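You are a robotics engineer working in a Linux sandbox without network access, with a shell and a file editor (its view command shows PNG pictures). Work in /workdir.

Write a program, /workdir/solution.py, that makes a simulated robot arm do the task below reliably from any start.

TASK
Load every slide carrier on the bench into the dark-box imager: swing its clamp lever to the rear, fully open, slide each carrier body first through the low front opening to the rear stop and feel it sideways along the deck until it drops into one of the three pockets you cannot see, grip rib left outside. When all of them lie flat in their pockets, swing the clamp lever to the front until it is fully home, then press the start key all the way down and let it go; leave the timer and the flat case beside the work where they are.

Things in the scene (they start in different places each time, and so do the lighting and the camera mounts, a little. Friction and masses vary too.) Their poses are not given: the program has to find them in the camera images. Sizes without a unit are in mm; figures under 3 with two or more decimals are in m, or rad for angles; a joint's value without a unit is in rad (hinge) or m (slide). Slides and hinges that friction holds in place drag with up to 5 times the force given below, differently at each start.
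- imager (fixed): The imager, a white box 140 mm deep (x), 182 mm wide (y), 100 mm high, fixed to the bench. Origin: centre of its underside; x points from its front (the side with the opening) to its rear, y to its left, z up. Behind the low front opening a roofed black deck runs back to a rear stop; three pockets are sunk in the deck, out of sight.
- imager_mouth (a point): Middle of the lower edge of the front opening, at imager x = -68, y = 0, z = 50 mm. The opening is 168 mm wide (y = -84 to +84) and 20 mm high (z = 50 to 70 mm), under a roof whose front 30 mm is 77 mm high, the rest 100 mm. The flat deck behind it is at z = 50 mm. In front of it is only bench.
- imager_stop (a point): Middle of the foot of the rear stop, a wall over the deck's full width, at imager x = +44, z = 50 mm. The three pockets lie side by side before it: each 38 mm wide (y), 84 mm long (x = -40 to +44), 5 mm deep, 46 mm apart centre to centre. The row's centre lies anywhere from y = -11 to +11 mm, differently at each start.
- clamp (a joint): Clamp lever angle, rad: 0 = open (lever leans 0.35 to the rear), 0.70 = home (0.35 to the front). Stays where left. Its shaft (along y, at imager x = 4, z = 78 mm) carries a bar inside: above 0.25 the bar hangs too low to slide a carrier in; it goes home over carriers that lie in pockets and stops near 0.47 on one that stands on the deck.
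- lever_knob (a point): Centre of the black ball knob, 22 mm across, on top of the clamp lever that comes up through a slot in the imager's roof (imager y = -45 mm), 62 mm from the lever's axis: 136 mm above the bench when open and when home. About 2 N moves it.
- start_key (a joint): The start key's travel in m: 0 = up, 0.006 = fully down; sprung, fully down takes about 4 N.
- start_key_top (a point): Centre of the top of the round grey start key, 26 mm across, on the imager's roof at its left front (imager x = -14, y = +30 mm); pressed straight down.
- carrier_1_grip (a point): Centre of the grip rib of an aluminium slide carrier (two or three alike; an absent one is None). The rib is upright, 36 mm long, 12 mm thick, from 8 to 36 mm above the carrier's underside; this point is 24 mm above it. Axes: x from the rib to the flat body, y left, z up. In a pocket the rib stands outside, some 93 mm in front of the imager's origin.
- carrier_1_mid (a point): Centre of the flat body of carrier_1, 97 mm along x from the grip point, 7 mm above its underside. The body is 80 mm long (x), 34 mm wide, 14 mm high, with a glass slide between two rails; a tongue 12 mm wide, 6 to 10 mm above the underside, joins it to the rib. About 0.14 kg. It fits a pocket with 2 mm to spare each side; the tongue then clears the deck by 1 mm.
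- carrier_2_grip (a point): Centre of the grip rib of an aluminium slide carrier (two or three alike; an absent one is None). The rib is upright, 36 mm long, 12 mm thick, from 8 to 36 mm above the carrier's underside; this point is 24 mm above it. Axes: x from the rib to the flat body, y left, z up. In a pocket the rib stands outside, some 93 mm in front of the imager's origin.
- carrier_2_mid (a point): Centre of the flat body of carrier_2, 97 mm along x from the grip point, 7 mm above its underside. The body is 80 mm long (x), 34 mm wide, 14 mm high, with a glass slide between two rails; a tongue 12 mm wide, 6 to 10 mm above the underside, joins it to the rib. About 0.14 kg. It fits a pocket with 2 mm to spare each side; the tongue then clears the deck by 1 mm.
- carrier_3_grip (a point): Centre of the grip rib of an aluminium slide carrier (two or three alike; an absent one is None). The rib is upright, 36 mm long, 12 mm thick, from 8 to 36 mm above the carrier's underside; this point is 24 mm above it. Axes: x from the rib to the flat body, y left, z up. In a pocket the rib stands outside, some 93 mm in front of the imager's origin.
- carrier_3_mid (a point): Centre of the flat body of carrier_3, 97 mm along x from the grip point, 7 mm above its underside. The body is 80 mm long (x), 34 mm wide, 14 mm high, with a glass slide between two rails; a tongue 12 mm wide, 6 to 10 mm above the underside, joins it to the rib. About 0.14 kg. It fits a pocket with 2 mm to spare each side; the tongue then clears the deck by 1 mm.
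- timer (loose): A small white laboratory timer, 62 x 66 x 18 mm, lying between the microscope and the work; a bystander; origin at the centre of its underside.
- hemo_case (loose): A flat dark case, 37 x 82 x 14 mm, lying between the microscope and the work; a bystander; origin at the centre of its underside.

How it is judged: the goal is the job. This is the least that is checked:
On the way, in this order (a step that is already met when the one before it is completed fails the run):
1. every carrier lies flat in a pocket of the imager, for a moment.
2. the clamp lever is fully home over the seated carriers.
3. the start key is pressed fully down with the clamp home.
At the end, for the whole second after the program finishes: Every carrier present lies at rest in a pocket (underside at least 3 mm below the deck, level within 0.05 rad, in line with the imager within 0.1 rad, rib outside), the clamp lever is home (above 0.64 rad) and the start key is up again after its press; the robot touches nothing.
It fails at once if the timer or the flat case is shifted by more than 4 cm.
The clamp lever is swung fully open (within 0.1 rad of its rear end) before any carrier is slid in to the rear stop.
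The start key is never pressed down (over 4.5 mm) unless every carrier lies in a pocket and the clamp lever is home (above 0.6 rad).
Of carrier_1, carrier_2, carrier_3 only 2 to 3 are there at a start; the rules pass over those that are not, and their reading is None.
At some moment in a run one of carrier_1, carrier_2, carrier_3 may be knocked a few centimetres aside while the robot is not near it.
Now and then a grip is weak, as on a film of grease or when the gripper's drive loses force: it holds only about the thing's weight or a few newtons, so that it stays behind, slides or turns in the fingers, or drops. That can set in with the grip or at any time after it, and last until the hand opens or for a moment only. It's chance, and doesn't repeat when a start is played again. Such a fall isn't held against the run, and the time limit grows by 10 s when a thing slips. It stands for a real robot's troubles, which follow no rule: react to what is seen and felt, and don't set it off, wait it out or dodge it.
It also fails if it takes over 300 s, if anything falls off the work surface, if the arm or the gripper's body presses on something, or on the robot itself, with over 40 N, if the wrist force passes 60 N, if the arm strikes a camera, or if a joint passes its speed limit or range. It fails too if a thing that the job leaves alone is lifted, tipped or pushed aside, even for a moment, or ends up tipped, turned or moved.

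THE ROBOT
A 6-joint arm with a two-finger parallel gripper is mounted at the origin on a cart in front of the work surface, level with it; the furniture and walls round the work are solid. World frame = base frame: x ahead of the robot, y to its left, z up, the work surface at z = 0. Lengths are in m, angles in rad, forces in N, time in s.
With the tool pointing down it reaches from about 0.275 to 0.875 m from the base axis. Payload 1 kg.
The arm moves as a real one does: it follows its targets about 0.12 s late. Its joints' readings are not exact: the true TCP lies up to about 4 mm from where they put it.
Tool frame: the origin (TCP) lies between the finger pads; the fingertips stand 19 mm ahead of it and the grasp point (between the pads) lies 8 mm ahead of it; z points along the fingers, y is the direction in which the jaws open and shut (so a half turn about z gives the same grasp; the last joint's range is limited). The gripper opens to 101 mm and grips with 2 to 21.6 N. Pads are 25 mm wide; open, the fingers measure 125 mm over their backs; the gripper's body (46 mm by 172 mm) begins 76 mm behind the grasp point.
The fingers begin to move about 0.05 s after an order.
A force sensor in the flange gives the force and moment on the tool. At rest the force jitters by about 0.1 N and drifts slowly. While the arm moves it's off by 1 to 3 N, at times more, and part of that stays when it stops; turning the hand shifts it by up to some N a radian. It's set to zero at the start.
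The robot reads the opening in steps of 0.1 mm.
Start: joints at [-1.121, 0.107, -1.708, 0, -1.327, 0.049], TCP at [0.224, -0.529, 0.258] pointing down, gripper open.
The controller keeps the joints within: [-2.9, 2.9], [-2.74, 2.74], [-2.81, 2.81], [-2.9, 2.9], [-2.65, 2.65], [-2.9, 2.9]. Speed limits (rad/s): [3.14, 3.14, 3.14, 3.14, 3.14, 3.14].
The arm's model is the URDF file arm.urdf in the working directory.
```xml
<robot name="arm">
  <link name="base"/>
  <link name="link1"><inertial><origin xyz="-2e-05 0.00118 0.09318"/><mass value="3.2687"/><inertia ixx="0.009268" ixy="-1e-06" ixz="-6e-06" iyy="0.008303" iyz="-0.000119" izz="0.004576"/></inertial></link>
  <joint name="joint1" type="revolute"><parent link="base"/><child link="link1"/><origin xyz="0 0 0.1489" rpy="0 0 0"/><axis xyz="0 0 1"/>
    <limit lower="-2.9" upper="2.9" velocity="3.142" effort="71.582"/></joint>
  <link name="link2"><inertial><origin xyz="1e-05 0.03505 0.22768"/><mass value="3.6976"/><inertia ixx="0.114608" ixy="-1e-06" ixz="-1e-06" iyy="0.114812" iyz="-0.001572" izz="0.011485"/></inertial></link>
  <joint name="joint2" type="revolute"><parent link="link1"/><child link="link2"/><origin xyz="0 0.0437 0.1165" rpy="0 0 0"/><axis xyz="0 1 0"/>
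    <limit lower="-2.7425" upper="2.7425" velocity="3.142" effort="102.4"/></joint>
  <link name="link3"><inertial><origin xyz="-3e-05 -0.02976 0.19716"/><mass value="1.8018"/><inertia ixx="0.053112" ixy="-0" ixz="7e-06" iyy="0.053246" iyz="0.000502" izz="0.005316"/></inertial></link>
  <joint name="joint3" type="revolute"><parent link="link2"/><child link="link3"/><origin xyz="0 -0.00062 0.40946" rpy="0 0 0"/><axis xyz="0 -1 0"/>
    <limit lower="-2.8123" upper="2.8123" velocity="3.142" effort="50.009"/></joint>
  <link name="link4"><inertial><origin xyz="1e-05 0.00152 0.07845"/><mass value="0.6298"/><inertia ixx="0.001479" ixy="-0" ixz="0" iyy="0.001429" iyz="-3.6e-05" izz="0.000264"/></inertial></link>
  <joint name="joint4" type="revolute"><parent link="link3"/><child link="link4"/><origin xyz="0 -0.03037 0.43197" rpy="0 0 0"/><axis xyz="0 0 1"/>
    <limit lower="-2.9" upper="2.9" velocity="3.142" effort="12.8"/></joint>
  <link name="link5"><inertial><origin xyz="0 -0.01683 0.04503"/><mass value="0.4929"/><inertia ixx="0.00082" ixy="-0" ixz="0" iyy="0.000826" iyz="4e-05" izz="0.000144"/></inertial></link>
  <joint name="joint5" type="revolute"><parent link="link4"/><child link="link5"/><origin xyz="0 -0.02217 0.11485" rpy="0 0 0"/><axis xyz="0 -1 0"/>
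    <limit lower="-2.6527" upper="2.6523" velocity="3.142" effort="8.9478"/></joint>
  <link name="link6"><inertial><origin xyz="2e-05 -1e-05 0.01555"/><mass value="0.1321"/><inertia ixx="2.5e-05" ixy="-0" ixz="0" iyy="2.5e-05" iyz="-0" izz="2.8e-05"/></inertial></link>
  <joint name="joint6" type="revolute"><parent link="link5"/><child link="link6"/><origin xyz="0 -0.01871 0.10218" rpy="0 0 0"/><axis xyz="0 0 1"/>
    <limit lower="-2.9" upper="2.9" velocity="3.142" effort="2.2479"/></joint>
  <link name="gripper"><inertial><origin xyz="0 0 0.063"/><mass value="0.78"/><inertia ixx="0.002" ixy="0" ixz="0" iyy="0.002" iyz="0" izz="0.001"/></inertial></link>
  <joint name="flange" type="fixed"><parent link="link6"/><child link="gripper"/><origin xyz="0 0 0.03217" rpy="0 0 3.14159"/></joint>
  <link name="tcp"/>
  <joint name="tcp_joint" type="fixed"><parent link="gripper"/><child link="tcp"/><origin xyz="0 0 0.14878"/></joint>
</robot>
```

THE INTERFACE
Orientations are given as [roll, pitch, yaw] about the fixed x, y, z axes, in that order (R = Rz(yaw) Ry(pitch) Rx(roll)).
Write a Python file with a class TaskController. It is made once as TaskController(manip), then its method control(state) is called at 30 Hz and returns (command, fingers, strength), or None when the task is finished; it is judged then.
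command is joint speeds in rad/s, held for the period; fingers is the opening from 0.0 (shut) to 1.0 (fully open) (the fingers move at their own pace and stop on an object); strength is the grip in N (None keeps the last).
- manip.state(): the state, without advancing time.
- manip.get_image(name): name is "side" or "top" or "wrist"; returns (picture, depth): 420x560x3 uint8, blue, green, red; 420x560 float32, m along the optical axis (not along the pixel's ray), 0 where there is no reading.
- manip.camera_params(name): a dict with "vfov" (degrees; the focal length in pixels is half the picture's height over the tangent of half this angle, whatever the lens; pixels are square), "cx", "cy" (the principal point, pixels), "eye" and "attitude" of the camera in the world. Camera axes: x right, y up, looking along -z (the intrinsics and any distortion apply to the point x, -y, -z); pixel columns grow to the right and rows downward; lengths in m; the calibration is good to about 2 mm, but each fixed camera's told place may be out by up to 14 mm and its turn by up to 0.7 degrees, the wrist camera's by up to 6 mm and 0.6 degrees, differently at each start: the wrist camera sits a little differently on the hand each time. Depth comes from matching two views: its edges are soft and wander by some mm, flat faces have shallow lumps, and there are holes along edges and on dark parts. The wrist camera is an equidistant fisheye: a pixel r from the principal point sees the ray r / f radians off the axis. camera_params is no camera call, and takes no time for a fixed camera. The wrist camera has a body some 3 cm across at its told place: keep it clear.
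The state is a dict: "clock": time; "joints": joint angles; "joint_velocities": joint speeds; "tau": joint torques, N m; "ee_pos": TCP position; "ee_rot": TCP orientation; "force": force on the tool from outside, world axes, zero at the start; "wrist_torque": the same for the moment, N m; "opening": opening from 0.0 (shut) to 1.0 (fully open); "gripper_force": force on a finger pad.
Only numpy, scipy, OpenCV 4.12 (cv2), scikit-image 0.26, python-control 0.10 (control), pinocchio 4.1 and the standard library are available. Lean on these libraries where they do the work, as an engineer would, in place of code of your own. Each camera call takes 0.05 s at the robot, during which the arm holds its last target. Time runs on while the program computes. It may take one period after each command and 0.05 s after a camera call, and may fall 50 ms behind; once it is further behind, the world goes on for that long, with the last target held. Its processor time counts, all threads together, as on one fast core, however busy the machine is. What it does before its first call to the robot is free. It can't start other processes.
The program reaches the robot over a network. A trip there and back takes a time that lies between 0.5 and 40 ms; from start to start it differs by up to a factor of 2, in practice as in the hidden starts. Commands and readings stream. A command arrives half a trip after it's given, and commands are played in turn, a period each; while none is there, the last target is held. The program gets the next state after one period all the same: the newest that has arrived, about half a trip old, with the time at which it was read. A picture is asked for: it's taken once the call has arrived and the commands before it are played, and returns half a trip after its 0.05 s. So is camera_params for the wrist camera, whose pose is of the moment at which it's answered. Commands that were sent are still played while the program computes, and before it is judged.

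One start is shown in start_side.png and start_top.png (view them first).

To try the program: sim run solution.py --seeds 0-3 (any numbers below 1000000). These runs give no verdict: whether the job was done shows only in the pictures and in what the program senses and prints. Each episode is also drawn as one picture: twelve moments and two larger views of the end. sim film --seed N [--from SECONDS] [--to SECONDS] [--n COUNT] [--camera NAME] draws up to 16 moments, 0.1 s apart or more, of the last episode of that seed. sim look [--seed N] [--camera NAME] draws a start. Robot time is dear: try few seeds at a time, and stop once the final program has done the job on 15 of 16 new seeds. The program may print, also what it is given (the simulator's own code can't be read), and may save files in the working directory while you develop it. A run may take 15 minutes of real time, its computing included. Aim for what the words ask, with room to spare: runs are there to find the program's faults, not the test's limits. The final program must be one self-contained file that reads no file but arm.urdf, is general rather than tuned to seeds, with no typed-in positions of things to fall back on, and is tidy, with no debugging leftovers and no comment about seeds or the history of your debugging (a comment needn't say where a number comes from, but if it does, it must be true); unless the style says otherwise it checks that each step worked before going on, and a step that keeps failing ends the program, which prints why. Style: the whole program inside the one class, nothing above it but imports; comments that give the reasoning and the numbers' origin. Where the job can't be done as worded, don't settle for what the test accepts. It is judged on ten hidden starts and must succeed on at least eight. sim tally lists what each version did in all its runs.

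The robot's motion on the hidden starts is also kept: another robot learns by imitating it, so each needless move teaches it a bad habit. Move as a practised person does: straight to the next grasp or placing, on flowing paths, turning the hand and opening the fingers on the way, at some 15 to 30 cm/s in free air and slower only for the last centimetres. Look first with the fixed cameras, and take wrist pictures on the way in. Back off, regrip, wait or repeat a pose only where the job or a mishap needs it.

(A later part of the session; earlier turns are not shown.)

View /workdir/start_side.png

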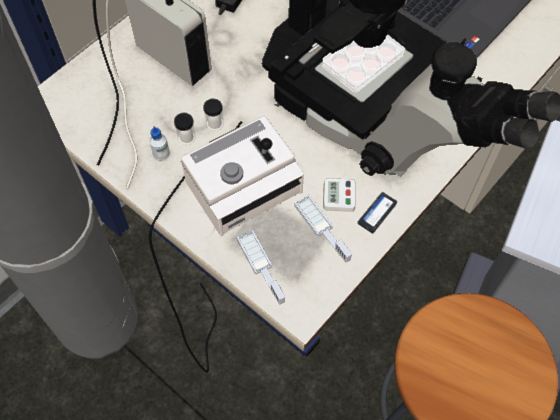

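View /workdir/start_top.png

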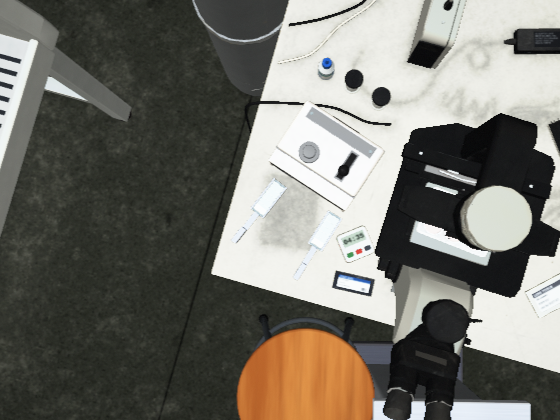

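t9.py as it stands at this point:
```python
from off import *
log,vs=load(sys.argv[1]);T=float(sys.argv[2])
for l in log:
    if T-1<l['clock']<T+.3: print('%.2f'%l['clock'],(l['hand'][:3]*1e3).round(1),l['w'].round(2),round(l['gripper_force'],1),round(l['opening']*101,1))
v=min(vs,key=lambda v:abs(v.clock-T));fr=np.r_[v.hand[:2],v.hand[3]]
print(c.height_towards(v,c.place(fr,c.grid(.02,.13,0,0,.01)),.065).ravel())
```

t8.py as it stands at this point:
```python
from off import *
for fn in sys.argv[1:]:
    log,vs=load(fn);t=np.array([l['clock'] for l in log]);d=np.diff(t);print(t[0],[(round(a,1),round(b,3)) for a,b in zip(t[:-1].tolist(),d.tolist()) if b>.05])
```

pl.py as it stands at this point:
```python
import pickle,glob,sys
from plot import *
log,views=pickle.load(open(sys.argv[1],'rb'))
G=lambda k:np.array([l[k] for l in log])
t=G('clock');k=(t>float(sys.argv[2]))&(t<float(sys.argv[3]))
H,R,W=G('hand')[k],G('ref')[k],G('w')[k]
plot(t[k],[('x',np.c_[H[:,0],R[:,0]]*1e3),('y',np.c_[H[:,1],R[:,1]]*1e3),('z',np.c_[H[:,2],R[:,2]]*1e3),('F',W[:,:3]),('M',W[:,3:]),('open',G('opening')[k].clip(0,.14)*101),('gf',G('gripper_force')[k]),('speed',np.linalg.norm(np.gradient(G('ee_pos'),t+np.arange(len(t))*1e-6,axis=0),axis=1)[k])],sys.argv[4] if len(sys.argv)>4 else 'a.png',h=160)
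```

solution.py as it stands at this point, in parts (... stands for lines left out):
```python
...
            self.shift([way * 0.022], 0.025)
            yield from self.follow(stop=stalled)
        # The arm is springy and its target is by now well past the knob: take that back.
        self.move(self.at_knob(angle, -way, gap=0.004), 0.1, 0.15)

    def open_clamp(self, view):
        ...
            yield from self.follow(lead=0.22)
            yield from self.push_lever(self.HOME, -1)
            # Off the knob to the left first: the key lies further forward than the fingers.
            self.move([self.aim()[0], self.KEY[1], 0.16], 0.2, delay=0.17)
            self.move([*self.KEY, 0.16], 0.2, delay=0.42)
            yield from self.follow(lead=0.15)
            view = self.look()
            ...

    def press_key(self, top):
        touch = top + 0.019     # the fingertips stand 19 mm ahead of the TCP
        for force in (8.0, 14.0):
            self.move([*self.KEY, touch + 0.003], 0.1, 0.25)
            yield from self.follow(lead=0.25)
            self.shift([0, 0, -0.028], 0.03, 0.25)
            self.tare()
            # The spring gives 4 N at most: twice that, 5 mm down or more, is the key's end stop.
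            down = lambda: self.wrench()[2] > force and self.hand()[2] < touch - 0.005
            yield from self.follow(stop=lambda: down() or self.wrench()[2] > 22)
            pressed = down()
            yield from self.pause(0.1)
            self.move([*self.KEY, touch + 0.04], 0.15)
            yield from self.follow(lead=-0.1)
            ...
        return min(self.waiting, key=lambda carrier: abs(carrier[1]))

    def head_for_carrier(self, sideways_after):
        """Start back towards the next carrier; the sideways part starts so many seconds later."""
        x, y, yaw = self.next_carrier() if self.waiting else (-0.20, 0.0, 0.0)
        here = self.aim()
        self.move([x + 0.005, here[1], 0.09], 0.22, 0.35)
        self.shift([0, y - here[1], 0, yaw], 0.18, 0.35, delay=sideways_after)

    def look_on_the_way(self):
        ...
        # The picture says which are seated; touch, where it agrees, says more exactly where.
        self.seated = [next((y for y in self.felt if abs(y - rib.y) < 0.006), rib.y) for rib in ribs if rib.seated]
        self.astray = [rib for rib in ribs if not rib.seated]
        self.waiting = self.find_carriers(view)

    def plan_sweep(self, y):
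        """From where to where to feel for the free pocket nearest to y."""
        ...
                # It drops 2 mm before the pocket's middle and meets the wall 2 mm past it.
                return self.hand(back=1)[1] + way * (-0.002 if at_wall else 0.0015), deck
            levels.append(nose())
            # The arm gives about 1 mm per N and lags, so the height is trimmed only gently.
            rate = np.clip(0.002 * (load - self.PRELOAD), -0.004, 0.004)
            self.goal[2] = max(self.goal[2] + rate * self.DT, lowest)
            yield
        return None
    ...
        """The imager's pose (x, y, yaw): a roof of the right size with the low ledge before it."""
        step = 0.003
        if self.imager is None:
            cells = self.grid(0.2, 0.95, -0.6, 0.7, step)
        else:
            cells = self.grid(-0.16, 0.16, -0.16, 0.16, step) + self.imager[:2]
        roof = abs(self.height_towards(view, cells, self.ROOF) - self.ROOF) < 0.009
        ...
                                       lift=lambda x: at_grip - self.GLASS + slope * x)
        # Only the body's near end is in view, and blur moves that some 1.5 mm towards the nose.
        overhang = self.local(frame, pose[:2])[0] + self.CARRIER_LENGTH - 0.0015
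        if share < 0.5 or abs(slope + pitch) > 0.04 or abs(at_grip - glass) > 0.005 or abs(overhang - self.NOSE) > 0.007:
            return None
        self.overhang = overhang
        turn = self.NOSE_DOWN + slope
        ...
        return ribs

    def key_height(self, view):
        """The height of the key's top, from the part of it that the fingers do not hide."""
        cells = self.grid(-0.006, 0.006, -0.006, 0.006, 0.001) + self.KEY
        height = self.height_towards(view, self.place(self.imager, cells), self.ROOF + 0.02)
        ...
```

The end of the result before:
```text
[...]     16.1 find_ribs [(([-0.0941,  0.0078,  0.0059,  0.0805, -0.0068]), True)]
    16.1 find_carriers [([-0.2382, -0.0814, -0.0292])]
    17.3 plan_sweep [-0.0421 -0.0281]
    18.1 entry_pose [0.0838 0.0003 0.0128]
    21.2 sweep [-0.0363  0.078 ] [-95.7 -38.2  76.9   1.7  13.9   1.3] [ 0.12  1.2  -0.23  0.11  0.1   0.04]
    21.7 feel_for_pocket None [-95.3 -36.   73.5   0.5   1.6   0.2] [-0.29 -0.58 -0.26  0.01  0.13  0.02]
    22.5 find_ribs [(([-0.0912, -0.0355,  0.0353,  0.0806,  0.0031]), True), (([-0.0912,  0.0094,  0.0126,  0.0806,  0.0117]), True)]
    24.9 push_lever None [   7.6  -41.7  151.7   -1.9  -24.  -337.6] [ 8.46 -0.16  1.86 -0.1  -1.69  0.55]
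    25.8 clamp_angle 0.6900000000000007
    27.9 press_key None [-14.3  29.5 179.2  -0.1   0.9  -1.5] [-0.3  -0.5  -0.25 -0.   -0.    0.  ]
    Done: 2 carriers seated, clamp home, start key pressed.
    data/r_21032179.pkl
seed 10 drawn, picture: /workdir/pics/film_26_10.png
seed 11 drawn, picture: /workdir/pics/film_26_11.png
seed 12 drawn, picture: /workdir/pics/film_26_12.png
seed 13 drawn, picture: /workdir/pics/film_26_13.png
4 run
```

```bash
cd /workdir; python3 t9.py data/r_21042464.pkl 16.4 | awk 'NR%3==0 || NR>36'; python3 t8.py data/r_21041517.pkl data/r_21052071.pkl data/r_21032179.pkl; python3 pl.py data/r_21052071.pkl 0 17 a.png; python3 pl.py data/r_21052071.pkl 21 35 b.png
```

View /workdir/a.png

View /workdir/b.png

```text
15.49 [-219.    49.6   27.8] [-0.06  0.07  0.5   0.01 -0.   -0.  ] 0.0 24.9
15.59 [-219.    50.3   28.4] [-0.45 -0.21  0.57  0.01 -0.02  0.01] 0.0 12.5
15.69 [-219.1   50.2   28.4] [-0.81 -0.5   1.49 -0.03 -0.02  0.  ] 21.6 11.9
15.79 [-219.1   50.1   28.4] [-0.43 -0.03  0.78 -0.03 -0.01 -0.  ] 21.6 11.9
15.89 [-219.8   48.4   29.7] [-0.32 -0.41 -2.16  0.04  0.01  0.02] 21.6 11.9
15.99 [-220.4   47.1   39.8] [-0.1  -0.92 -2.2  -0.04  0.01 -0.02] 21.6 11.9
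16.09 [-220.2   49.4   58.4] [-0.34 -0.01 -1.45  0.01  0.15 -0.01] 21.6 11.9
16.19 [-219.2   52.3   76.6] [ 0.65 -0.44 -0.2   0.05  0.11 -0.02] 21.6 11.9
16.29 [-219.6   52.    84.5] [ 0.65 -0.23 -0.81  0.01  0.14 -0.03] 21.6 11.9
16.44 [-221.    47.5   82.6] [ 0.18 -0.45 -1.44 -0.05  0.12 -0.01] 21.6 11.9
16.54 [-221.6   47.    82.1] [-0.02  0.12 -1.33 -0.01  0.12  0.  ] 21.6 11.9
16.64 [-221.9   47.4   82.5] [-0.02 -0.13 -1.25 -0.    0.1  -0.01] 21.6 11.9
16.68 [-222.2   47.6   82.6] [ 0.32 -0.38 -1.02  0.02  0.11 -0.01] 21.6 11.9
[0.0631 0.0617 0.0599 0.0601 0.0586 0.0573 0.0567 0.0556 0.0572 0.0542 0.0522    nan]
0.0 [(0.0, 0.342), (4.5, 0.092), (6.8, 0.083), (7.7, 0.083), (9.6, 0.092), (14.0, 0.083), (16.0, 0.083), (20.6, 0.083), (22.7, 0.092), (27.3, 0.083), (30.4, 0.083)]
0.0 [(0.0, 0.25), (4.4, 0.092), (6.7, 0.083), (7.6, 0.083), (9.6, 0.092), (15.4, 0.083), (17.4, 0.083), (21.7, 0.092), (23.9, 0.083), (28.2, 0.083), (31.6, 0.092)]
0.0 [(0.0, 0.3), (4.5, 0.1), (7.0, 0.092), (7.9, 0.1), (9.9, 0.092), (16.0, 0.1), (18.0, 0.092), (22.4, 0.1), (25.8, 0.092)]
```

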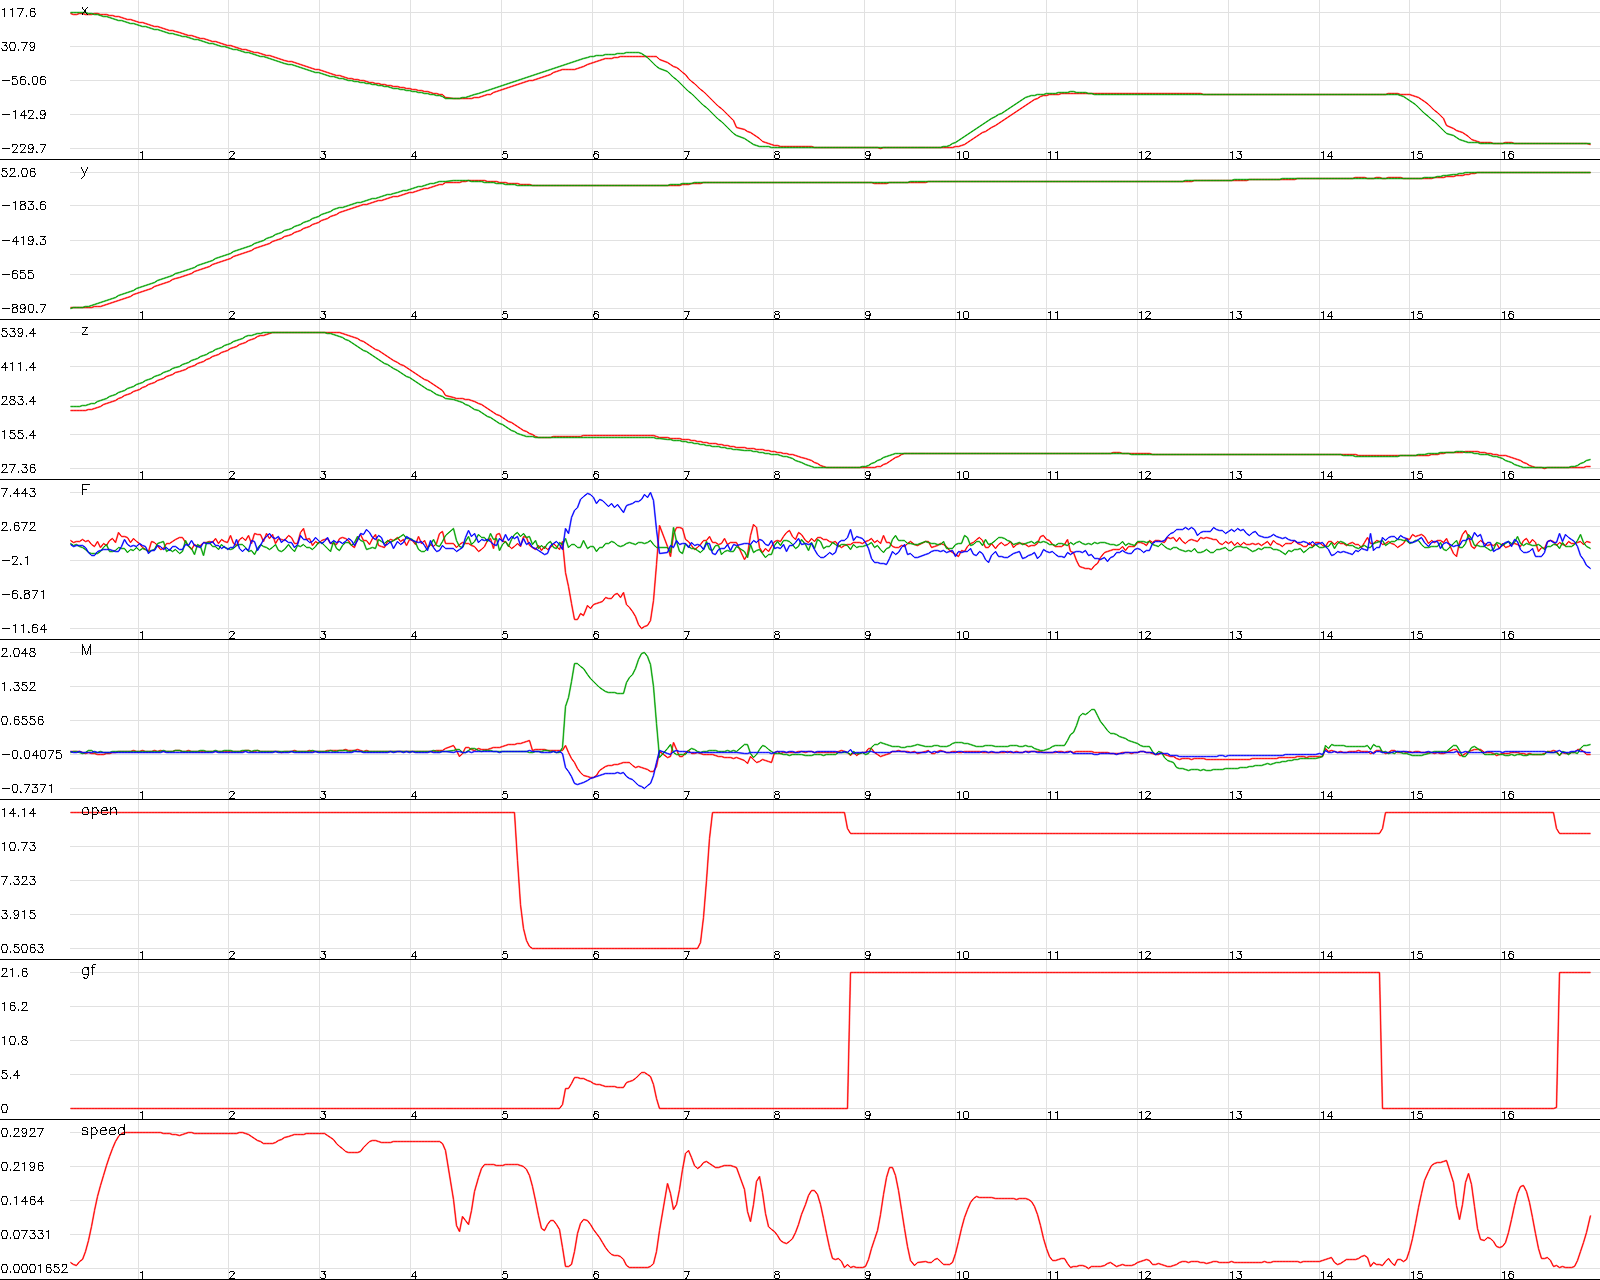

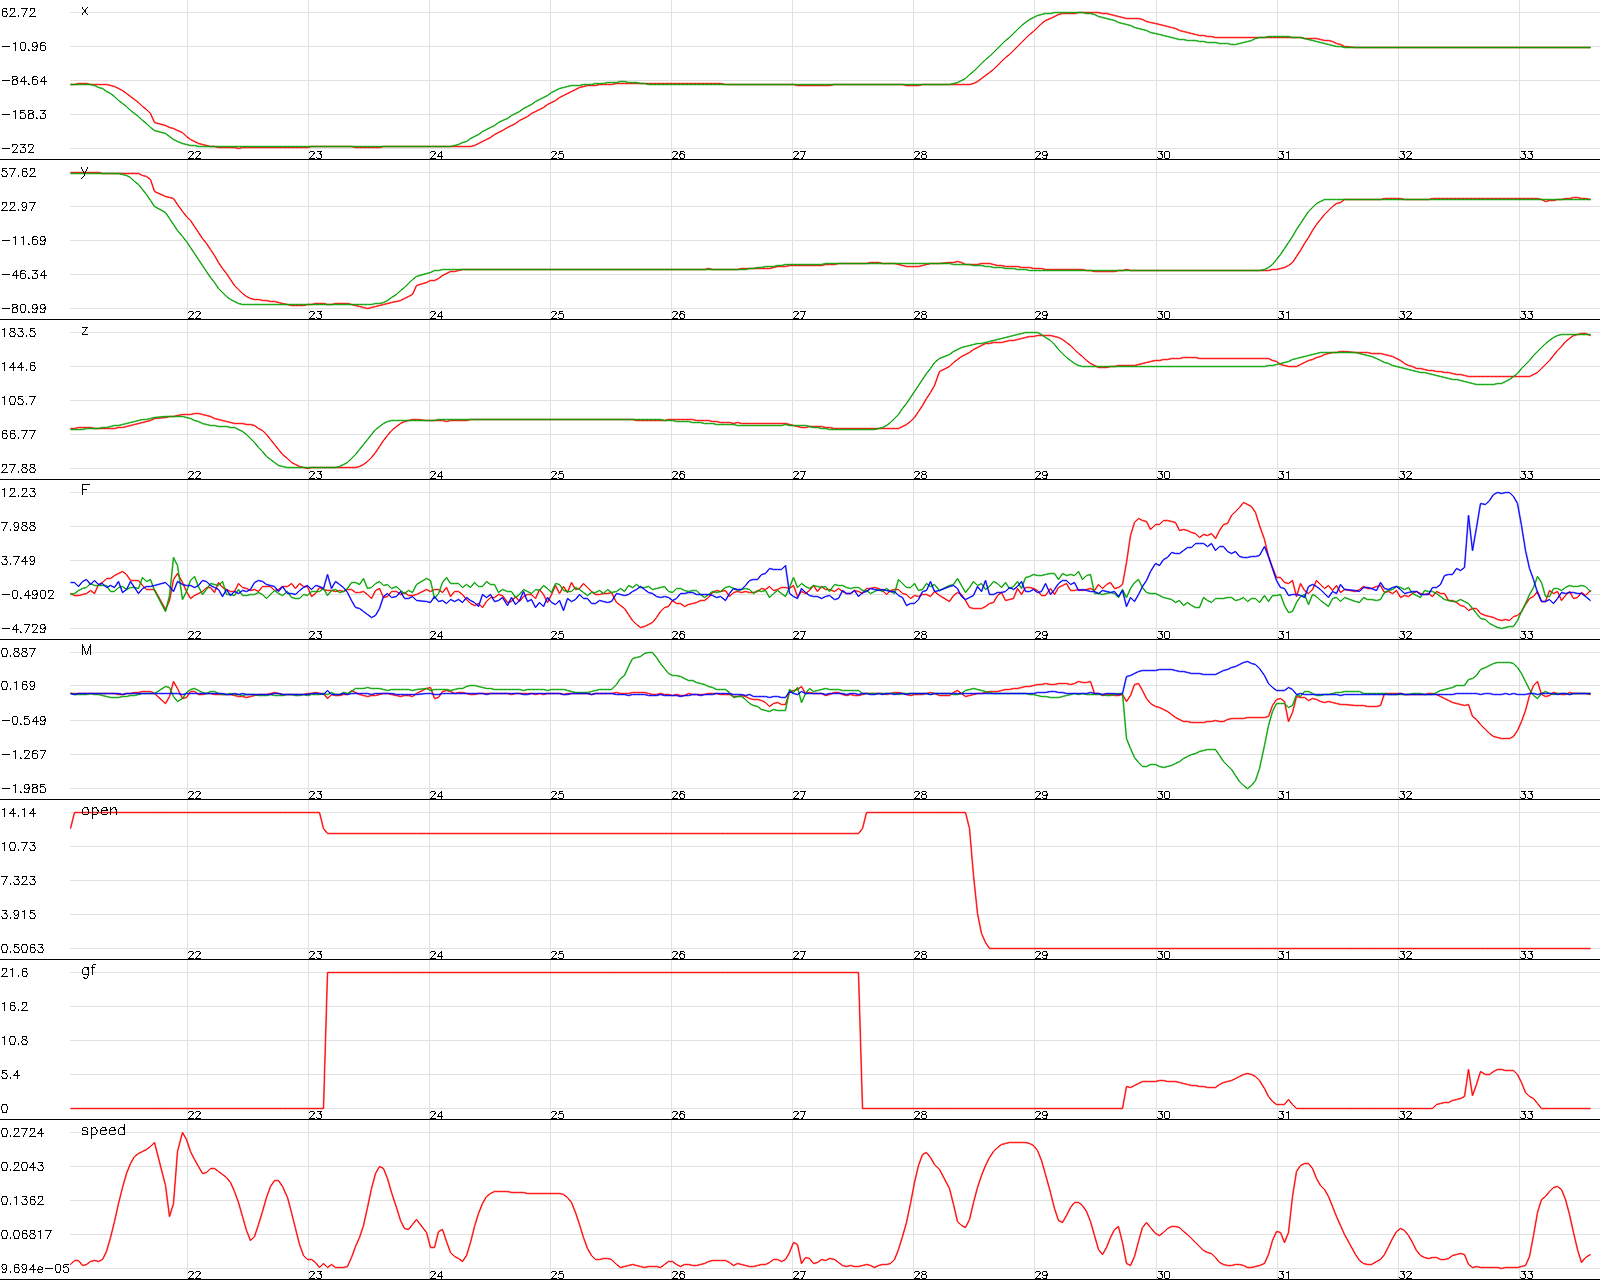

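```bash
cd /workdir; python3 - <<'E'
s=open('solution.py').read()
def R(a,b):
    global s
    assert s.count(a)==1,(s.count(a),a); s=s.replace(a,b)
R('''            # The arm gives about 1 mm per N and lags, so the height is trimmed only gently.
            rate = np.clip(0.002 * (load - self.PRELOAD), -0.004, 0.004)
''','''            # The arm gives about 1 mm per N, lags and sticks, so the height is trimmed gently,
            # and only when the load is well off.
            excess = load - np.clip(load, self.PRELOAD - 0.5, self.PRELOAD + 1.0)
            rate = np.clip(0.002 * excess, -0.004, 0.004)
''')
R("-way, gap=0.004), 0.1, 0.15)","-way, gap=0.007), 0.12, 0.15)")
R("0.16], 0.2, delay=0.17)","0.16], 0.2, delay=0.2)")
R("0.2, delay=0.42)","0.2, delay=0.45)")
R('''        self.waiting = self.find_carriers(view)
''','''        before, self.waiting = self.waiting, self.find_carriers(view)
        if len(before) == len(self.waiting):
            for carrier in self.waiting:
                moved = min(np.linalg.norm(carrier[:2] - old[:2]) for old in before)
                if moved > 0.012:
                    print(f"A carrier lies {moved * 1000:.0f} mm from where it was last seen.")
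''')
R('''        """Start back towards the next carrier; the sideways part starts so many seconds later."""
''','''        """Start back towards the next carrier; the sideways part starts so many seconds later.

        With none seen yet, the hand goes back along the middle, from where the bench is in view.
        """
''')
R("            cells = self.grid(0.2, 0.95, -0.6, 0.7, step)\n","            cells = self.grid(0.2, 0.9, -0.7, 0.7, step)    # the arm's reach ahead of it\n")
R("        if share < 0.5 or abs(slope + pitch) > 0.04 or abs(at_grip - glass) > 0.005 or abs(overhang - self.NOSE) > 0.007:\n","        slid = abs(at_grip - glass) > 0.005 or abs(overhang - self.NOSE) > 0.007\n        if share < 0.5 or slid or abs(slope + pitch) > 0.04:\n")
R('''            # The spring gives 4 N at most: twice that, 5 mm down or more, is the key's end stop.
            down = lambda: self.wrench()[2] > force and self.hand()[2] < touch - 0.005
            yield from self.follow(stop=lambda: down() or self.wrench()[2] > 22)
            pressed = down()
''','''            yield from self.follow(stop=lambda: down(force) or self.wrench()[2] > 22)
            pressed = down(force)
''')
R('''        for force in (8.0, 14.0):
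''','''
        def down(force):
            """The spring gives 4 N at most: twice that, 5 mm down or more, is the key's end stop."""
            return self.wrench()[2] > force and self.hand()[2] < touch - 0.005

        for force in (8.0, 14.0):
''')
R('''        """The height of the key's top, from the part of it that the fingers do not hide."""''','''        """The height of the key's top, leaving out any part that the fingers hide."""''')
open('solution.py','w').write(s)
E
cat solution.py; awk 'length>120' solution.py
```

```text
from types import SimpleNamespace

import cv2
import numpy as np
import pinocchio as pin
from scipy.optimize import least_squares


class TaskController:
    """Opens the imager's clamp, loads the slide carriers by feel, clamps them and presses start.

    The job is one generator, `run`, resumed once per control period. The fixed cameras give the
    imager's rough place and the obstacles; wrist pictures taken on the way give the rest.

    A hand pose is (x, y, z, yaw, pitch, roll) of the TCP in the imager's frame, z over the bench.
    With the three angles zero the fingers point down and the wrist camera is towards the imager's
    rear; positive pitch lowers a held carrier's far end, its "nose". Units: m, rad, N, s.
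    """

    DT = 1 / 30
    # The arm sags at the start, so its readings there are not the target that speeds add to.
    START_JOINTS = (-1.121, 0.107, -1.708, 0.0, -1.327, 0.049)

    # Imager and carrier, from the task's description.
    ROOF, LEDGE, DECK, MOUTH_X, STOP_X = 0.100, 0.077, 0.050, -0.068, 0.044
    POCKET_DEPTH, POCKET_PITCH = 0.005, 0.046
    LEVER_Y, HOME, KEY = -0.045, 0.70, (-0.014, 0.030)
    RIB_TOP, CARRIER_LENGTH = 0.036, 0.137
    # Measured in wrist depth pictures: the glass over the carrier's underside, the height at
    # which the body's outline shows, a finger's side face (tool x) and the inner face of an
    # open finger (tool z against |y|).
    GLASS, BODY_TOP, FINGER_EDGE = 0.0097, 0.012, 0.011
    FINGER_PROFILE = ((-0.060, -0.033, -0.012, -0.010, 0.008), (0.053, 0.057, 0.0525, 0.0505, 0.0505))
    # Top edges (x0, y0, x1, y1, z), counter-clockwise. The roof's sides are rounded by 2 mm.
    IMAGER_OUTLINE = (
        (-0.068, 0.091, -0.068, -0.091, LEDGE), (-0.068, -0.091, -0.040, -0.091, LEDGE),
        (-0.040, 0.091, -0.068, 0.091, LEDGE), (-0.038, 0.089, -0.038, -0.089, ROOF),
        (-0.038, -0.089, 0.070, -0.089, ROOF), (0.070, -0.089, 0.070, 0.089, ROOF),
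        (0.070, 0.089, -0.038, 0.089, ROOF))
    BODY_OUTLINE = (
        (0.057, -0.017, 0.137, -0.017, BODY_TOP), (0.137, -0.017, 0.137, 0.017, BODY_TOP),
        (0.137, 0.017, 0.057, 0.017, BODY_TOP), (0.057, 0.017, 0.057, 0.007, BODY_TOP),
        (0.057, -0.007, 0.057, -0.017, BODY_TOP), (0.022, -0.006, 0.055, -0.006, 0.010),
        (0.055, 0.006, 0.022, 0.006, 0.010))
    RIB_OUTLINE = (
        (-0.018, -0.006, 0.018, -0.006, RIB_TOP), (0.018, -0.006, 0.018, 0.006, RIB_TOP),
        (0.018, 0.006, -0.018, 0.006, RIB_TOP))

    # The carrier hangs out from the fingers, so it is gripped with full force, with the pads
    # over the rib's whole height and a little towards the body.
    FIRM, GRIP_HEIGHT, GRIP_AHEAD = 21.6, 0.028, 0.002
    NOSE = CARRIER_LENGTH - GRIP_AHEAD
    # 28 mm leaves 8 mm each side of the rib and keeps the fingers off the neighbours.
    AJAR = 28 / 101
    # Carried 1 mm nose-down, the carrier meets the deck with its nose alone. The nose then finds
    # a pocket over the full 4 mm of play, even with a small error in yaw.
    NOSE_DOWN = 0.012
    # The nose's underside on the way in: a 14 mm body in the middle of a 20 mm opening.
    ENTRY = DECK + 0.003
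    # Push on the deck while feeling: enough for the springy arm to drop the nose by some mm,
    # too little to turn the rib in the pads.
    PRELOAD = 2.4
    # From the wrist sensor down to the carrier. Moments are read in place of forces where
    # possible: they drift by some 0.02 N m, which over these levers is under 0.2 N.
    WRIST_LEVER = 0.17
    # At the lever the hand leans left, so that its 172 mm body hardly passes the imager's side,
    # where the microscope stands. The fingertips stay above the lever's stem.
    LEAN, PUSH_HEIGHT = -0.35, 0.144

    def __init__(self, manip):
        cv2.setNumThreads(1)
        self.manip = manip
        self.model = pin.buildModelFromUrdf("arm.urdf")
        self.data = self.model.createData()
        self.tcp = self.model.getFrameId("tcp")
        self.target = np.array(self.START_JOINTS)
        start = self.tool_pose(self.target)
        self.goal = self.world_pose(start.translation, pin.rpy.matrixToRpy(start.rotation))
        self.strokes = []
        self.time = 0.0
        self.fingers, self.strength = 1.0, self.FIRM
        self.history = []
        self.bias = np.zeros(6)
        self.wrist_lens = None
        self.mount = None       # the wrist camera in the tool frame
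        self.imager = None      # (x, y, yaw) in the world
        self.floor = 0.0        # the bench's z in the arm's own coordinates
        self.waiting = []       # carriers on the bench: (x, y, yaw) of the grip point
        self.seated = []        # y of the carriers in pockets
        self.felt = []          # y of the pockets felt, newest first
        self.astray = []        # ribs of carriers that are inside but not in a pocket
        self.count = 2          # carriers there are at least
        self.overhang = self.NOSE   # from the TCP to the nose of the carrier now held
        self.job = self.run()

    def control(self, state):
        self.note(state)
        try:
            next(self.job)
        except StopIteration:
            return None
        except RuntimeError as reason:
            print("Stopped:", reason)
            return None
        self.time += self.DT
        speeds = (self.solve_joints(self.setpoint()) - self.target) / self.DT
        speeds /= max(1.0, abs(speeds).max() / 2.2)     # 70 % of the joints' limit
        self.target = self.target + speeds * self.DT
        return speeds, self.fingers, self.strength

    @staticmethod
    def require(condition, reason):
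        if not condition:
            raise RuntimeError(reason)

    # ------------------------------------------------------------------ the job

    def run(self):
        obstacles = self.survey()
        yield from self.fly_over(obstacles, self.to_world(-0.10, 0.0, 0.28))
        yield from self.follow(lead=0.3)
        view = yield from self.locate_imager()
        key_top = self.key_height(view)
        yield from self.open_clamp(view)
        yield from self.load_carriers()
        yield from self.close_clamp()
        yield from self.press_key(key_top)
        print(f"Done: {len(self.seated)} carriers seated, clamp home, start key pressed.")

    def locate_imager(self):
        """Fix the imager's pose from above, where the wrist camera has all of it in view."""
        for _ in range(3):
            view = self.look()
            pose = self.find_imager(view)
            if pose is not None:
                self.imager, self.floor = pose, view.floor
                return view
            self.shift([0, 0, 0.03])
            yield from self.follow()
        raise RuntimeError("the wrist camera does not show the imager")

    # ------------------------------------------------------------------ lever and key

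    def at_knob(self, angle, side, gap=0.0, z=PUSH_HEIGHT):
        """The pose with the shut fingers `gap` before (side -1) or behind (+1) the knob."""
        x = self.knob_centre(angle)[0] + side * (0.011 + self.FINGER_EDGE + gap)
        return [x, self.LEVER_Y + 0.002, z, 0, 0, self.LEAN]

    def push_lever(self, angle, way):
        """Push the knob to the rear (way +1) or the front (-1) until it stands at its end stop.

        Pushing needs no grip. The lever drags with up to 10 N, so force alone does not mark the
        stop: the hand must also have stalled, near where the stop should be.
        """
        end = self.at_knob(angle, -way)
        self.move(end, 0.08)
        yield from self.pause(0.2)
        self.tare()

        def stalled():
            force, x = -way * self.wrench()[0], self.hand()[0]
            still = abs(x - self.hand(back=4)[0]) < 0.0009
            return force > 20 or (force > 6 and still and way * (x - end[0]) > -0.004)

        if not (yield from self.follow(lead=0.3, stop=stalled)):
            self.shift([way * 0.022], 0.025)
            yield from self.follow(stop=stalled)
        # The arm is springy and its target is by now well past the knob: take that back.
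        self.move(self.at_knob(angle, -way, gap=0.007), 0.12, 0.15)

    def open_clamp(self, view):
        self.fingers = 0.0
        angle = self.clamp_angle(view)
        for attempt in range(3):
            self.move(self.at_knob(self.HOME if angle is None else angle, -1, gap=0.022), 0.22)
            if attempt == 0:
                yield
                self.take_stock(view)
                self.count = max(self.count, len(self.waiting))
            yield from self.follow(lead=0.3)
            yield from self.push_lever(0.0, +1)
            self.head_for_carrier(sideways_after=0.1)
            yield from self.pause(0.27)
            view = self.look()
            angle = self.clamp_angle(view)
            if angle is not None and angle < 0.06:
                # A second sight of the imager, averaged in, steadies its yaw.
                pose, share = self.fit_outline(view, self.imager, self.IMAGER_OUTLINE, 0.008)
                if share > 0.5:
                    self.imager[2] = (self.imager[2] + pose[2]) / 2
                return
            self.halt()
        raise RuntimeError("the clamp lever does not open fully")

    def close_clamp(self):
        """Pull the lever home, and see from over the start key that it is."""
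        self.fingers = 0.0
        angle = 0.0
        for _ in range(3):
            # Over the knob, whose top is 151 mm high at most, and down behind it.
            self.move(self.at_knob(angle, +1, gap=0.012, z=0.185))
            yield from self.follow(lead=0.25)
            self.move(self.at_knob(angle, +1, gap=0.016), 0.15, 0.25)
            yield from self.follow(lead=0.22)
            yield from self.push_lever(self.HOME, -1)
            # Off the knob to the left first: the key lies further forward than the fingers.
            self.move([self.aim()[0], self.KEY[1], 0.16], 0.2, delay=0.2)
            self.move([*self.KEY, 0.16], 0.2, delay=0.45)
            yield from self.follow(lead=0.15)
            view = self.look()
            angle = self.clamp_angle(view)
            if angle is not None and angle > 0.65:
                return
            angle = 0.0 if angle is None else angle
            self.shift([0, 0, 0.025])
            yield from self.follow(lead=0.3)
        raise RuntimeError("the clamp lever does not go home")

    def press_key(self, top):
        touch = top + 0.019     # the fingertips stand 19 mm ahead of the TCP

        def down(force):
            """The spring gives 4 N at most: twice that, 5 mm down or more, is the key's end stop."""
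            return self.wrench()[2] > force and self.hand()[2] < touch - 0.005

        for force in (8.0, 14.0):
            self.move([*self.KEY, touch + 0.003], 0.1, 0.25)
            yield from self.follow(lead=0.25)
            self.shift([0, 0, -0.028], 0.03, 0.25)
            self.tare()
            yield from self.follow(stop=lambda: down(force) or self.wrench()[2] > 22)
            pressed = down(force)
            yield from self.pause(0.1)
            self.move([*self.KEY, touch + 0.04], 0.15)
            yield from self.follow(lead=-0.1)
            if pressed:
                self.require(self.key_height(self.look()) > top - 0.003, "the start key has not come up again")
                return
        raise RuntimeError("the start key does not go fully down")

    # ------------------------------------------------------------------ carriers

    def load_carriers(self):
        """Load until a picture shows every carrier in a pocket.

        Each round starts from a fresh picture, so a carrier that was knocked aside, slipped or
        missed its pocket is simply dealt with from where it now lies.
        """
        for _ in range(12):
            yield from self.look_on_the_way()
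            if len(self.seated) == 3 or not (self.waiting or self.astray):
                return
            if self.astray:
                yield from self.reseat(self.astray[0])
            else:
                yield from self.load(self.next_carrier())
        raise RuntimeError(f"only {len(self.seated)} of {self.count} carriers could be seated")

    def next_carrier(self):
        """The one nearest the middle: it goes in straight, and no other has to cross its rib."""
        return min(self.waiting, key=lambda carrier: abs(carrier[1]))

    def head_for_carrier(self, sideways_after):
        """Start back towards the next carrier; the sideways part starts so many seconds later.

        With none seen yet, the hand goes back along the middle, from where the bench is in view.
        """
        x, y, yaw = self.next_carrier() if self.waiting else (-0.20, 0.0, 0.0)
        here = self.aim()
        self.move([x + 0.005, here[1], 0.09], 0.22, 0.35)
        self.shift([0, y - here[1], 0, yaw], 0.18, 0.35, delay=sideways_after)

    def look_on_the_way(self):
        """Take stock while the hand passes a place that shows both the ribs and the bench."""
        if self.aim()[0] < -0.18:       # bound for a carrier: further back, the ribs leave the picture
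            yield from self.follow(stop=lambda: self.hand()[0] < -0.06, halt=False)
            self.fingers = self.AJAR
            yield from self.follow(stop=lambda: self.hand()[0] < -0.16, halt=False)
        else:                           # rising: the fingers must be clear above the ribs
            yield from self.follow(stop=lambda: self.hand()[2] > 0.125 and self.hand()[0] > -0.17, halt=False)
        view = self.look()
        self.floor = view.floor
        self.take_stock(view)
        for x, y in ((-0.16, 0.0), (-0.22, 0.05), (-0.12, -0.02)):
            if self.waiting or self.astray or len(self.seated) >= self.count:
                return
            # One is missing from that picture: look over the whole place from higher up.
            self.shift([0, 0, 0.22 - self.aim()[2]])
            self.move([x, y, 0.22])
            yield from self.follow()
            self.take_stock(self.look())
        self.require(self.waiting or self.astray or len(self.seated) >= self.count,
                     "a carrier is nowhere to be seen")

    def take_stock(self, view):
        ribs = self.find_ribs(view)
        # The picture says which are seated; touch, where it agrees, says more exactly where.
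        self.seated = [next((y for y in self.felt if abs(y - rib.y) < 0.006), rib.y) for rib in ribs if rib.seated]
        self.astray = [rib for rib in ribs if not rib.seated]
        before, self.waiting = self.waiting, self.find_carriers(view)
        if len(before) == len(self.waiting):
            for carrier in self.waiting:
                moved = min(np.linalg.norm(carrier[:2] - old[:2]) for old in before)
                if moved > 0.012:
                    print(f"A carrier lies {moved * 1000:.0f} mm from where it was last seen.")

    def plan_sweep(self, y):
        """From where to where to feel for the free pocket nearest to y."""
< truncated lines 309-735 >
        points = (lens.rays[::4, ::4] * depth[::4, ::4, None])[depth[::4, ::4] > 0]
        points = points @ camera.rotation.T + camera.translation
        if self.imager is not None:
            points = points[np.linalg.norm(points[:, :2] - self.imager[:2], axis=1) < 0.35]
        counts, edges = np.histogram(points[:, 2], np.arange(-0.04, 0.041, 0.004))
        basis = np.c_[points[:, :2] - pivot[:2], np.ones(len(points))]
        plane = np.array([0, 0, edges[counts.argmax()] + 0.002])
        for band in (0.008, 0.006, 0.004, 0.003) if lens.fisheye else (0.015, 0.010, 0.007, 0.006):
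            on = abs(points[:, 2] - basis @ plane) < band
            self.require(on.sum() > 200, "the bench is not in the picture")
            plane = np.linalg.lstsq(basis[on], points[on, 2], rcond=None)[0]
        turn = pin.exp3(np.array([-plane[1], plane[0], 0]))
        rotation = turn @ camera.rotation
        eye = pivot + turn @ (camera.translation - pivot) - [0, 0, plane[2]]
        height = (lens.rays @ rotation[2].astype(np.float32)) * depth + np.float32(eye[2])
        height[depth == 0] = np.nan
        return SimpleNamespace(lens=lens, depth=depth, rotation=rotation, eye=eye, height=height,
                               floor=plane[2])

    @staticmethod
    def cloud(view, chosen):
        """The points (x, y, height) of the chosen pixels."""
        return (view.lens.rays[chosen] * view.depth[chosen, None]) @ view.rotation.T + view.eye

    @staticmethod
    def height_towards(view, xy, z):
        """The height of what the camera sees when it looks at (xy, z); NaN for no reading.

        It equals z where there is a surface, is lower past an edge, higher behind an occluder.
        """
        ray = np.dstack([xy, np.broadcast_to(z, xy.shape[:2])]) - view.eye
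        x, y, back = np.moveaxis(ray @ view.rotation, 2, 0)
        radius = np.hypot(x, y) + 1e-9
        scale = view.lens.f * (np.arctan2(radius, -back) / radius if view.lens.fisheye else -1 / back)
        return cv2.remap(view.height, np.float32(view.lens.cx + x * scale),
                         np.float32(view.lens.cy - y * scale), cv2.INTER_LINEAR, borderValue=np.nan)

    @staticmethod
    def place(pose, xy):
        """Points given in the planar frame pose = (x, y, yaw), in that frame's parent."""
        c, s = np.cos(pose[2]), np.sin(pose[2])
        return np.asarray(xy) @ np.array([[c, s], [-s, c]]) + pose[:2]

    @staticmethod
    def local(pose, xy):
        """The inverse of place."""
        c, s = np.cos(pose[2]), np.sin(pose[2])
        return (np.asarray(xy) - pose[:2]) @ np.array([[c, -s], [s, c]])

    @staticmethod
    def grid(x0, x1, y0, y1, step):
        return np.stack(np.meshgrid(np.arange(x0, x1 + 1e-9, step), np.arange(y0, y1 + 1e-9, step),
                                    indexing="ij"), axis=2)

    # ------------------------------------------------------------------ finding things

    def fit_outline(self, view, pose, outline, reach, lift=lambda x: 0.0):
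        """Refine a planar pose so that a model's top edges lie on the height steps seen.

        `outline` lists edges (x0, y0, x1, y1, z), counter-clockwise; each is searched for within
        `reach` along its normal. Blur eats about equally into all edges, so a common margin is
        fitted too. `lift(x)` raises the model. Returns the pose and the share of edges found.
        """
        spots, normals, tops = [], [], []
        for x0, y0, x1, y1, z in outline:
            length = np.hypot(x1 - x0, y1 - y0)
            share = np.arange(0.003, length - 0.0029, 0.002) / length
            spots.append(np.c_[x0 + share * (x1 - x0), y0 + share * (y1 - y0)])
            normals += [((y1 - y0) / length, (x0 - x1) / length)] * len(share)
            tops += [z] * len(share)
        spots, normals = np.vstack(spots), np.array(normals)
        tops = (np.array(tops) + lift(spots[:, 0]))[:, None]
        basis = np.c_[normals, spots[:, 0] * normals[:, 1] - spots[:, 1] * normals[:, 0], np.ones(len(spots))]
        drop, scatter = (0.004, 0.0008) if view.lens.fisheye else (0.008, 0.003)
        for span in (reach, reach, 0.6 * reach):
            steps = np.linspace(-span, span, 33)
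            probes = spots[:, None] + normals[:, None] * steps[:, None]
            rise = self.height_towards(view, self.place(pose, probes), tops) - tops
            on_top = abs(rise) < drop
            last = len(steps) - 1 - on_top[:, ::-1].argmax(axis=1)
            beyond = (rise < -drop) & (np.arange(len(steps)) > last[:, None])
            found = on_top.any(axis=1) & beyond.any(axis=1) & ~(rise > 2 * drop).any(axis=1)
            if found.sum() < 12:
                return pose, 0.0
            weight = found * 1.0
            for _ in range(4):
                # The small ridge term keeps a direction that no edge constrains where it is.
                normal = basis.T @ (basis * weight[:, None]) + np.diag([0.1, 0.1, 1e-4, 1.0])
                move = np.linalg.solve(normal, basis.T @ (weight * steps[last]))
                miss = steps[last] - basis @ move
                weight = found / (1 + (miss / scatter) ** 2)
            pose = np.r_[self.place(pose, move[:2]), pose[2] + move[2]]
        return pose, np.mean(found & (abs(miss) < 2.5 * scatter))

    def find_imager(self, view):
        """The imager's pose (x, y, yaw): a roof of the right size with the low ledge before it."""
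        step = 0.003
        if self.imager is None:
            cells = self.grid(0.2, 0.9, -0.7, 0.7, step)    # the arm's reach ahead of it
        else:
            cells = self.grid(-0.16, 0.16, -0.16, 0.16, step) + self.imager[:2]
        roof = abs(self.height_towards(view, cells, self.ROOF) - self.ROOF) < 0.009
        roof = cv2.morphologyEx(roof.astype(np.uint8), cv2.MORPH_CLOSE, np.ones((3, 3)))
        roof = cv2.morphologyEx(roof, cv2.MORPH_OPEN, np.ones((3, 3)))
        best, best_share = None, 0.4
        for contour in cv2.findContours(roof, cv2.RETR_EXTERNAL, cv2.CHAIN_APPROX_SIMPLE)[0]:
            (col, row), (a, b), angle = cv2.minAreaRect(contour)
            if abs(max(a, b) * step - 0.180) > 0.025 or abs(min(a, b) * step - 0.106) > 0.025:
                continue
            centre = cells[0, 0] + step * np.array([row, col])
            across = -np.radians(angle) + (np.pi / 2 if a < b else 0)
            for yaw in (across, across + np.pi):
                yaw = (yaw + np.pi) % (2 * np.pi) - np.pi
                pose = np.r_[self.place(np.r_[centre, yaw], [-0.015, 0]), yaw]
                ledge = self.place(pose, self.grid(-0.060, -0.048, -0.07, 0.07, 0.004))
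                if np.mean(abs(self.height_towards(view, ledge, self.LEDGE) - self.LEDGE) < 0.01) > 0.5:
                    pose, share = self.fit_outline(view, pose, self.IMAGER_OUTLINE, 0.012)
                    if share > best_share:
                        best, best_share = pose, share
        return best

    def find_carriers(self, view):
        """The carriers lying on the bench, as (x, y, yaw) of the grip point in the imager's frame.

        Every patch at body height is tried at every heading against body, tongue, rib and the
        bare bench round them. Hidden cells count neither way. The flat case has the size of a
        body, but it and the timer are 4 mm or more higher than a carrier's glass.
        """
        step = 0.002
        cells = self.grid(-0.40, 0.06, -0.28, 0.28, step)
        spots = self.place(self.imager, cells)
        low, high = (self.height_towards(view, spots, z) for z in (self.BODY_TOP, self.RIB_TOP))
        raised = np.where(low < 0.045, np.clip((low - 0.006) / 0.003, -1, 1), 0).astype(np.float32)
        body = np.where((low > 0.020) & (low < 0.045), 0, raised)
        rib = np.where(high < 0.045, np.clip((high - 0.017) / 0.004, -1, 1), 0).astype(np.float32)
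        ring = [(x, y) for x in np.arange(-0.032, 0.04, 0.016) for y in (-0.021, 0.021)]
        ring += [(0.045, -0.008), (0.045, 0.008)] + [(x, y) for x in (-0.047, -0.062) for y in (-0.013, 0.013)]
        parts = ((body, self.grid(-0.035, 0.035, -0.013, 0.013, 0.013).reshape(-1, 2)),
                 (-raised, np.array(ring)),
                 (raised, self.grid(-0.072, -0.048, 0, 0, 0.008).reshape(-1, 2)),
                 (rib, self.grid(-0.109, -0.085, 0, 0, 0.006).reshape(-1, 2)))
        centres = cv2.blur(np.float32(abs(low - self.GLASS) < 0.0027), (9, 9)) > 0.55
        margin = 56
        centres[:margin] = centres[-margin:] = centres[:, :margin] = centres[:, -margin:] = False
        index = np.flatnonzero(centres)
        headings = np.radians(np.arange(-90, 91, 4))
        scores = np.zeros((len(parts), len(headings), len(index)), np.float32)
        for k, (layer, samples) in enumerate(parts):
            for j, heading in enumerate(headings):
                shifts = np.rint(self.place(np.array([0, 0, heading]), samples) / step).astype(int)
                scores[k, j] = layer.ravel()[index + (shifts @ [layer.shape[1], 1])[:, None]].mean(axis=0)
        total = np.tensordot([1.5, 1.5, 0.5, 0.5], scores, 1) / 4
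        total[(scores[2] < -0.2) | (scores[3] < -0.2)] = 0
        middles, carriers = cells.reshape(-1, 2)[index], []
        while total.size and total.max() > 0.5 and len(carriers) < 3:
            j, i = np.unravel_index(total.argmax(), total.shape)
            pose = np.r_[self.place(np.r_[middles[i], headings[j]], [-0.097, 0]), headings[j]]
            total[:, (abs(self.local(pose, middles) - [0.097, 0]) < [0.06, 0.026]).all(axis=1)] = 0
            pose = np.r_[self.place(self.imager, pose[:2]), self.imager[2] + pose[2]]
            pose, share = self.fit_outline(view, pose, self.BODY_OUTLINE + self.RIB_OUTLINE, 0.005)
            if share > 0.3:
                carriers.append(np.r_[self.local(self.imager, pose[:2]), pose[2] - self.imager[2]])
        return carriers

    def entry_pose(self, view):
        """The hand's (z, yaw, pitch) that lines the held carrier up with the opening.

        None if the carrier is gone, or has slid or turned in the fingers.
        """
        self.floor = view.floor
        z, yaw, pitch = view.hand[2:5]
        frame = np.r_[view.hand[:2], yaw]
        glass = z - self.GRIP_HEIGHT + self.GLASS
        points = self.cloud(view, abs(view.height - glass) < 0.015)
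        points[:, :2] = self.local(frame, points[:, :2])
        points = points[(abs(points[:, 1]) < 0.010) & (abs(points[:, 0] - 0.096) < 0.032)]
        if len(points) < 2500 or not self.holding():    # a whole body gives some 6000
            return None
        slope, at_grip = np.polyfit(points[:, 0], points[:, 2], 1)
        pose, share = self.fit_outline(view, frame, self.BODY_OUTLINE, 0.005,
                                       lift=lambda x: at_grip - self.GLASS + slope * x)
        # Only the body's near end is in view, and blur moves that some 1.5 mm towards the nose.
        overhang = self.local(frame, pose[:2])[0] + self.CARRIER_LENGTH - 0.0015
        slid = abs(at_grip - glass) > 0.005 or abs(overhang - self.NOSE) > 0.007
        if share < 0.5 or slid or abs(slope + pitch) > 0.04:
            return None
        self.overhang = overhang
        turn = self.NOSE_DOWN + slope
        nose = at_grip - self.GLASS + self.NOSE * (slope - turn)
        return z + self.ENTRY - nose, yaw - pose[2], pitch + turn

    def find_ribs(self, view):
        """The ribs that stand out of the opening.

        A rib's top is 81 mm high in a pocket, 86 mm on the deck, and lower again on a carrier
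        that hangs half out. Nothing else of a carrier there is higher than 64 mm.
        """
        on_deck = self.DECK + self.RIB_TOP
        eye, hand = self.local(self.imager, [view.eye[:2], view.hand[:2]])
        # Low fingers reach into the same heights, so only what is ahead of them counts.
        first = max(hand[0] + 0.02, -0.21) if view.hand[2] < 0.118 else -0.21
        if first > -0.10:
            return []
        cells = self.grid(first, -0.075, -0.09, 0.09, 0.001)
        height = self.height_towards(view, self.place(self.imager, cells), on_deck)
        mask = ((height > 0.067) & (height < 0.097)).astype(np.uint8)
        mask = cv2.morphologyEx(mask, cv2.MORPH_CLOSE, np.ones((3, 3)))
        count, labels = cv2.connectedComponents(cv2.morphologyEx(mask, cv2.MORPH_OPEN, np.ones((5, 5))))
        ribs = []
        for label in range(1, count):
            blob = (labels == label) & np.isfinite(height)
            if blob.sum() < 150:    # of 36 mm by 12 mm
                continue
            z = height[blob]
            top = np.percentile(z, 70)
            # Along the rays from the height searched at to the top's true height.
            xs, ys = (eye + (cells[blob] - eye) * (view.eye[2] - top) / (view.eye[2] - on_deck)).T
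            face = abs(z - top) < 0.004
            x = xs[face].min() + 0.0175     # the outer end is the sharp one
            face &= abs(xs - x) < 0.012
            if face.sum() < 60:
                continue
            yaw, y = np.polyfit(xs[face] - x, ys[face], 1)
            face &= abs(ys - y - yaw * (xs - x)) < 0.003
            slope, top = np.polyfit(xs[face] - x, z[face], 1)
            # A pocket lets a carrier turn by 0.05 rad at most; one turned further rides on an edge.
            home = self.STOP_X - self.CARRIER_LENGTH - 0.002
            seated = top < on_deck - 0.003 and abs(x - home) < 0.007 and abs(yaw) < 0.075
            ribs.append(SimpleNamespace(x=x, y=y, yaw=yaw, top=top, slope=slope, seated=seated))
        return ribs

    def key_height(self, view):
        """The height of the key's top, leaving out any part that the fingers hide."""
        cells = self.grid(-0.006, 0.006, -0.006, 0.006, 0.001) + self.KEY
        height = self.height_towards(view, self.place(self.imager, cells), self.ROOF + 0.02)
        height = height[(height > self.ROOF + 0.005) & (height < self.ROOF + 0.03)]
        self.require(height.size > 10, "the start key is not in the picture")
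        return np.median(height)

    @staticmethod
    def knob_centre(angle):
        """The knob's (x, z) in the imager's frame at a clamp angle."""
        return 0.004 + 0.062 * np.sin(0.35 - angle), 0.078 + 0.062 * np.cos(0.35 - angle)

    def clamp_angle(self, view):
        """The clamp angle that puts a 22 mm ball under the points seen over the roof, or None."""
        points = self.cloud(view, (view.height > 0.140) & (view.height < 0.156))
        points[:, :2] = self.local(self.imager, points[:, :2]) - [0, self.LEVER_Y]
        points = points[(abs(points[:, 1]) < 0.012) & (abs(points[:, 0] - 0.004) < 0.036)]
        angles = np.arange(-0.15, 0.85, 0.005)
        x, z = self.knob_centre(angles[:, None])
        miss = np.sqrt((points[:, 0] - x) ** 2 + points[:, 1] ** 2 + (points[:, 2] - z) ** 2) - 0.0105
        support = np.exp(-(miss / 0.0015) ** 2).sum(axis=1)
        return angles[support.argmax()] if support.max() > 15 else None
```

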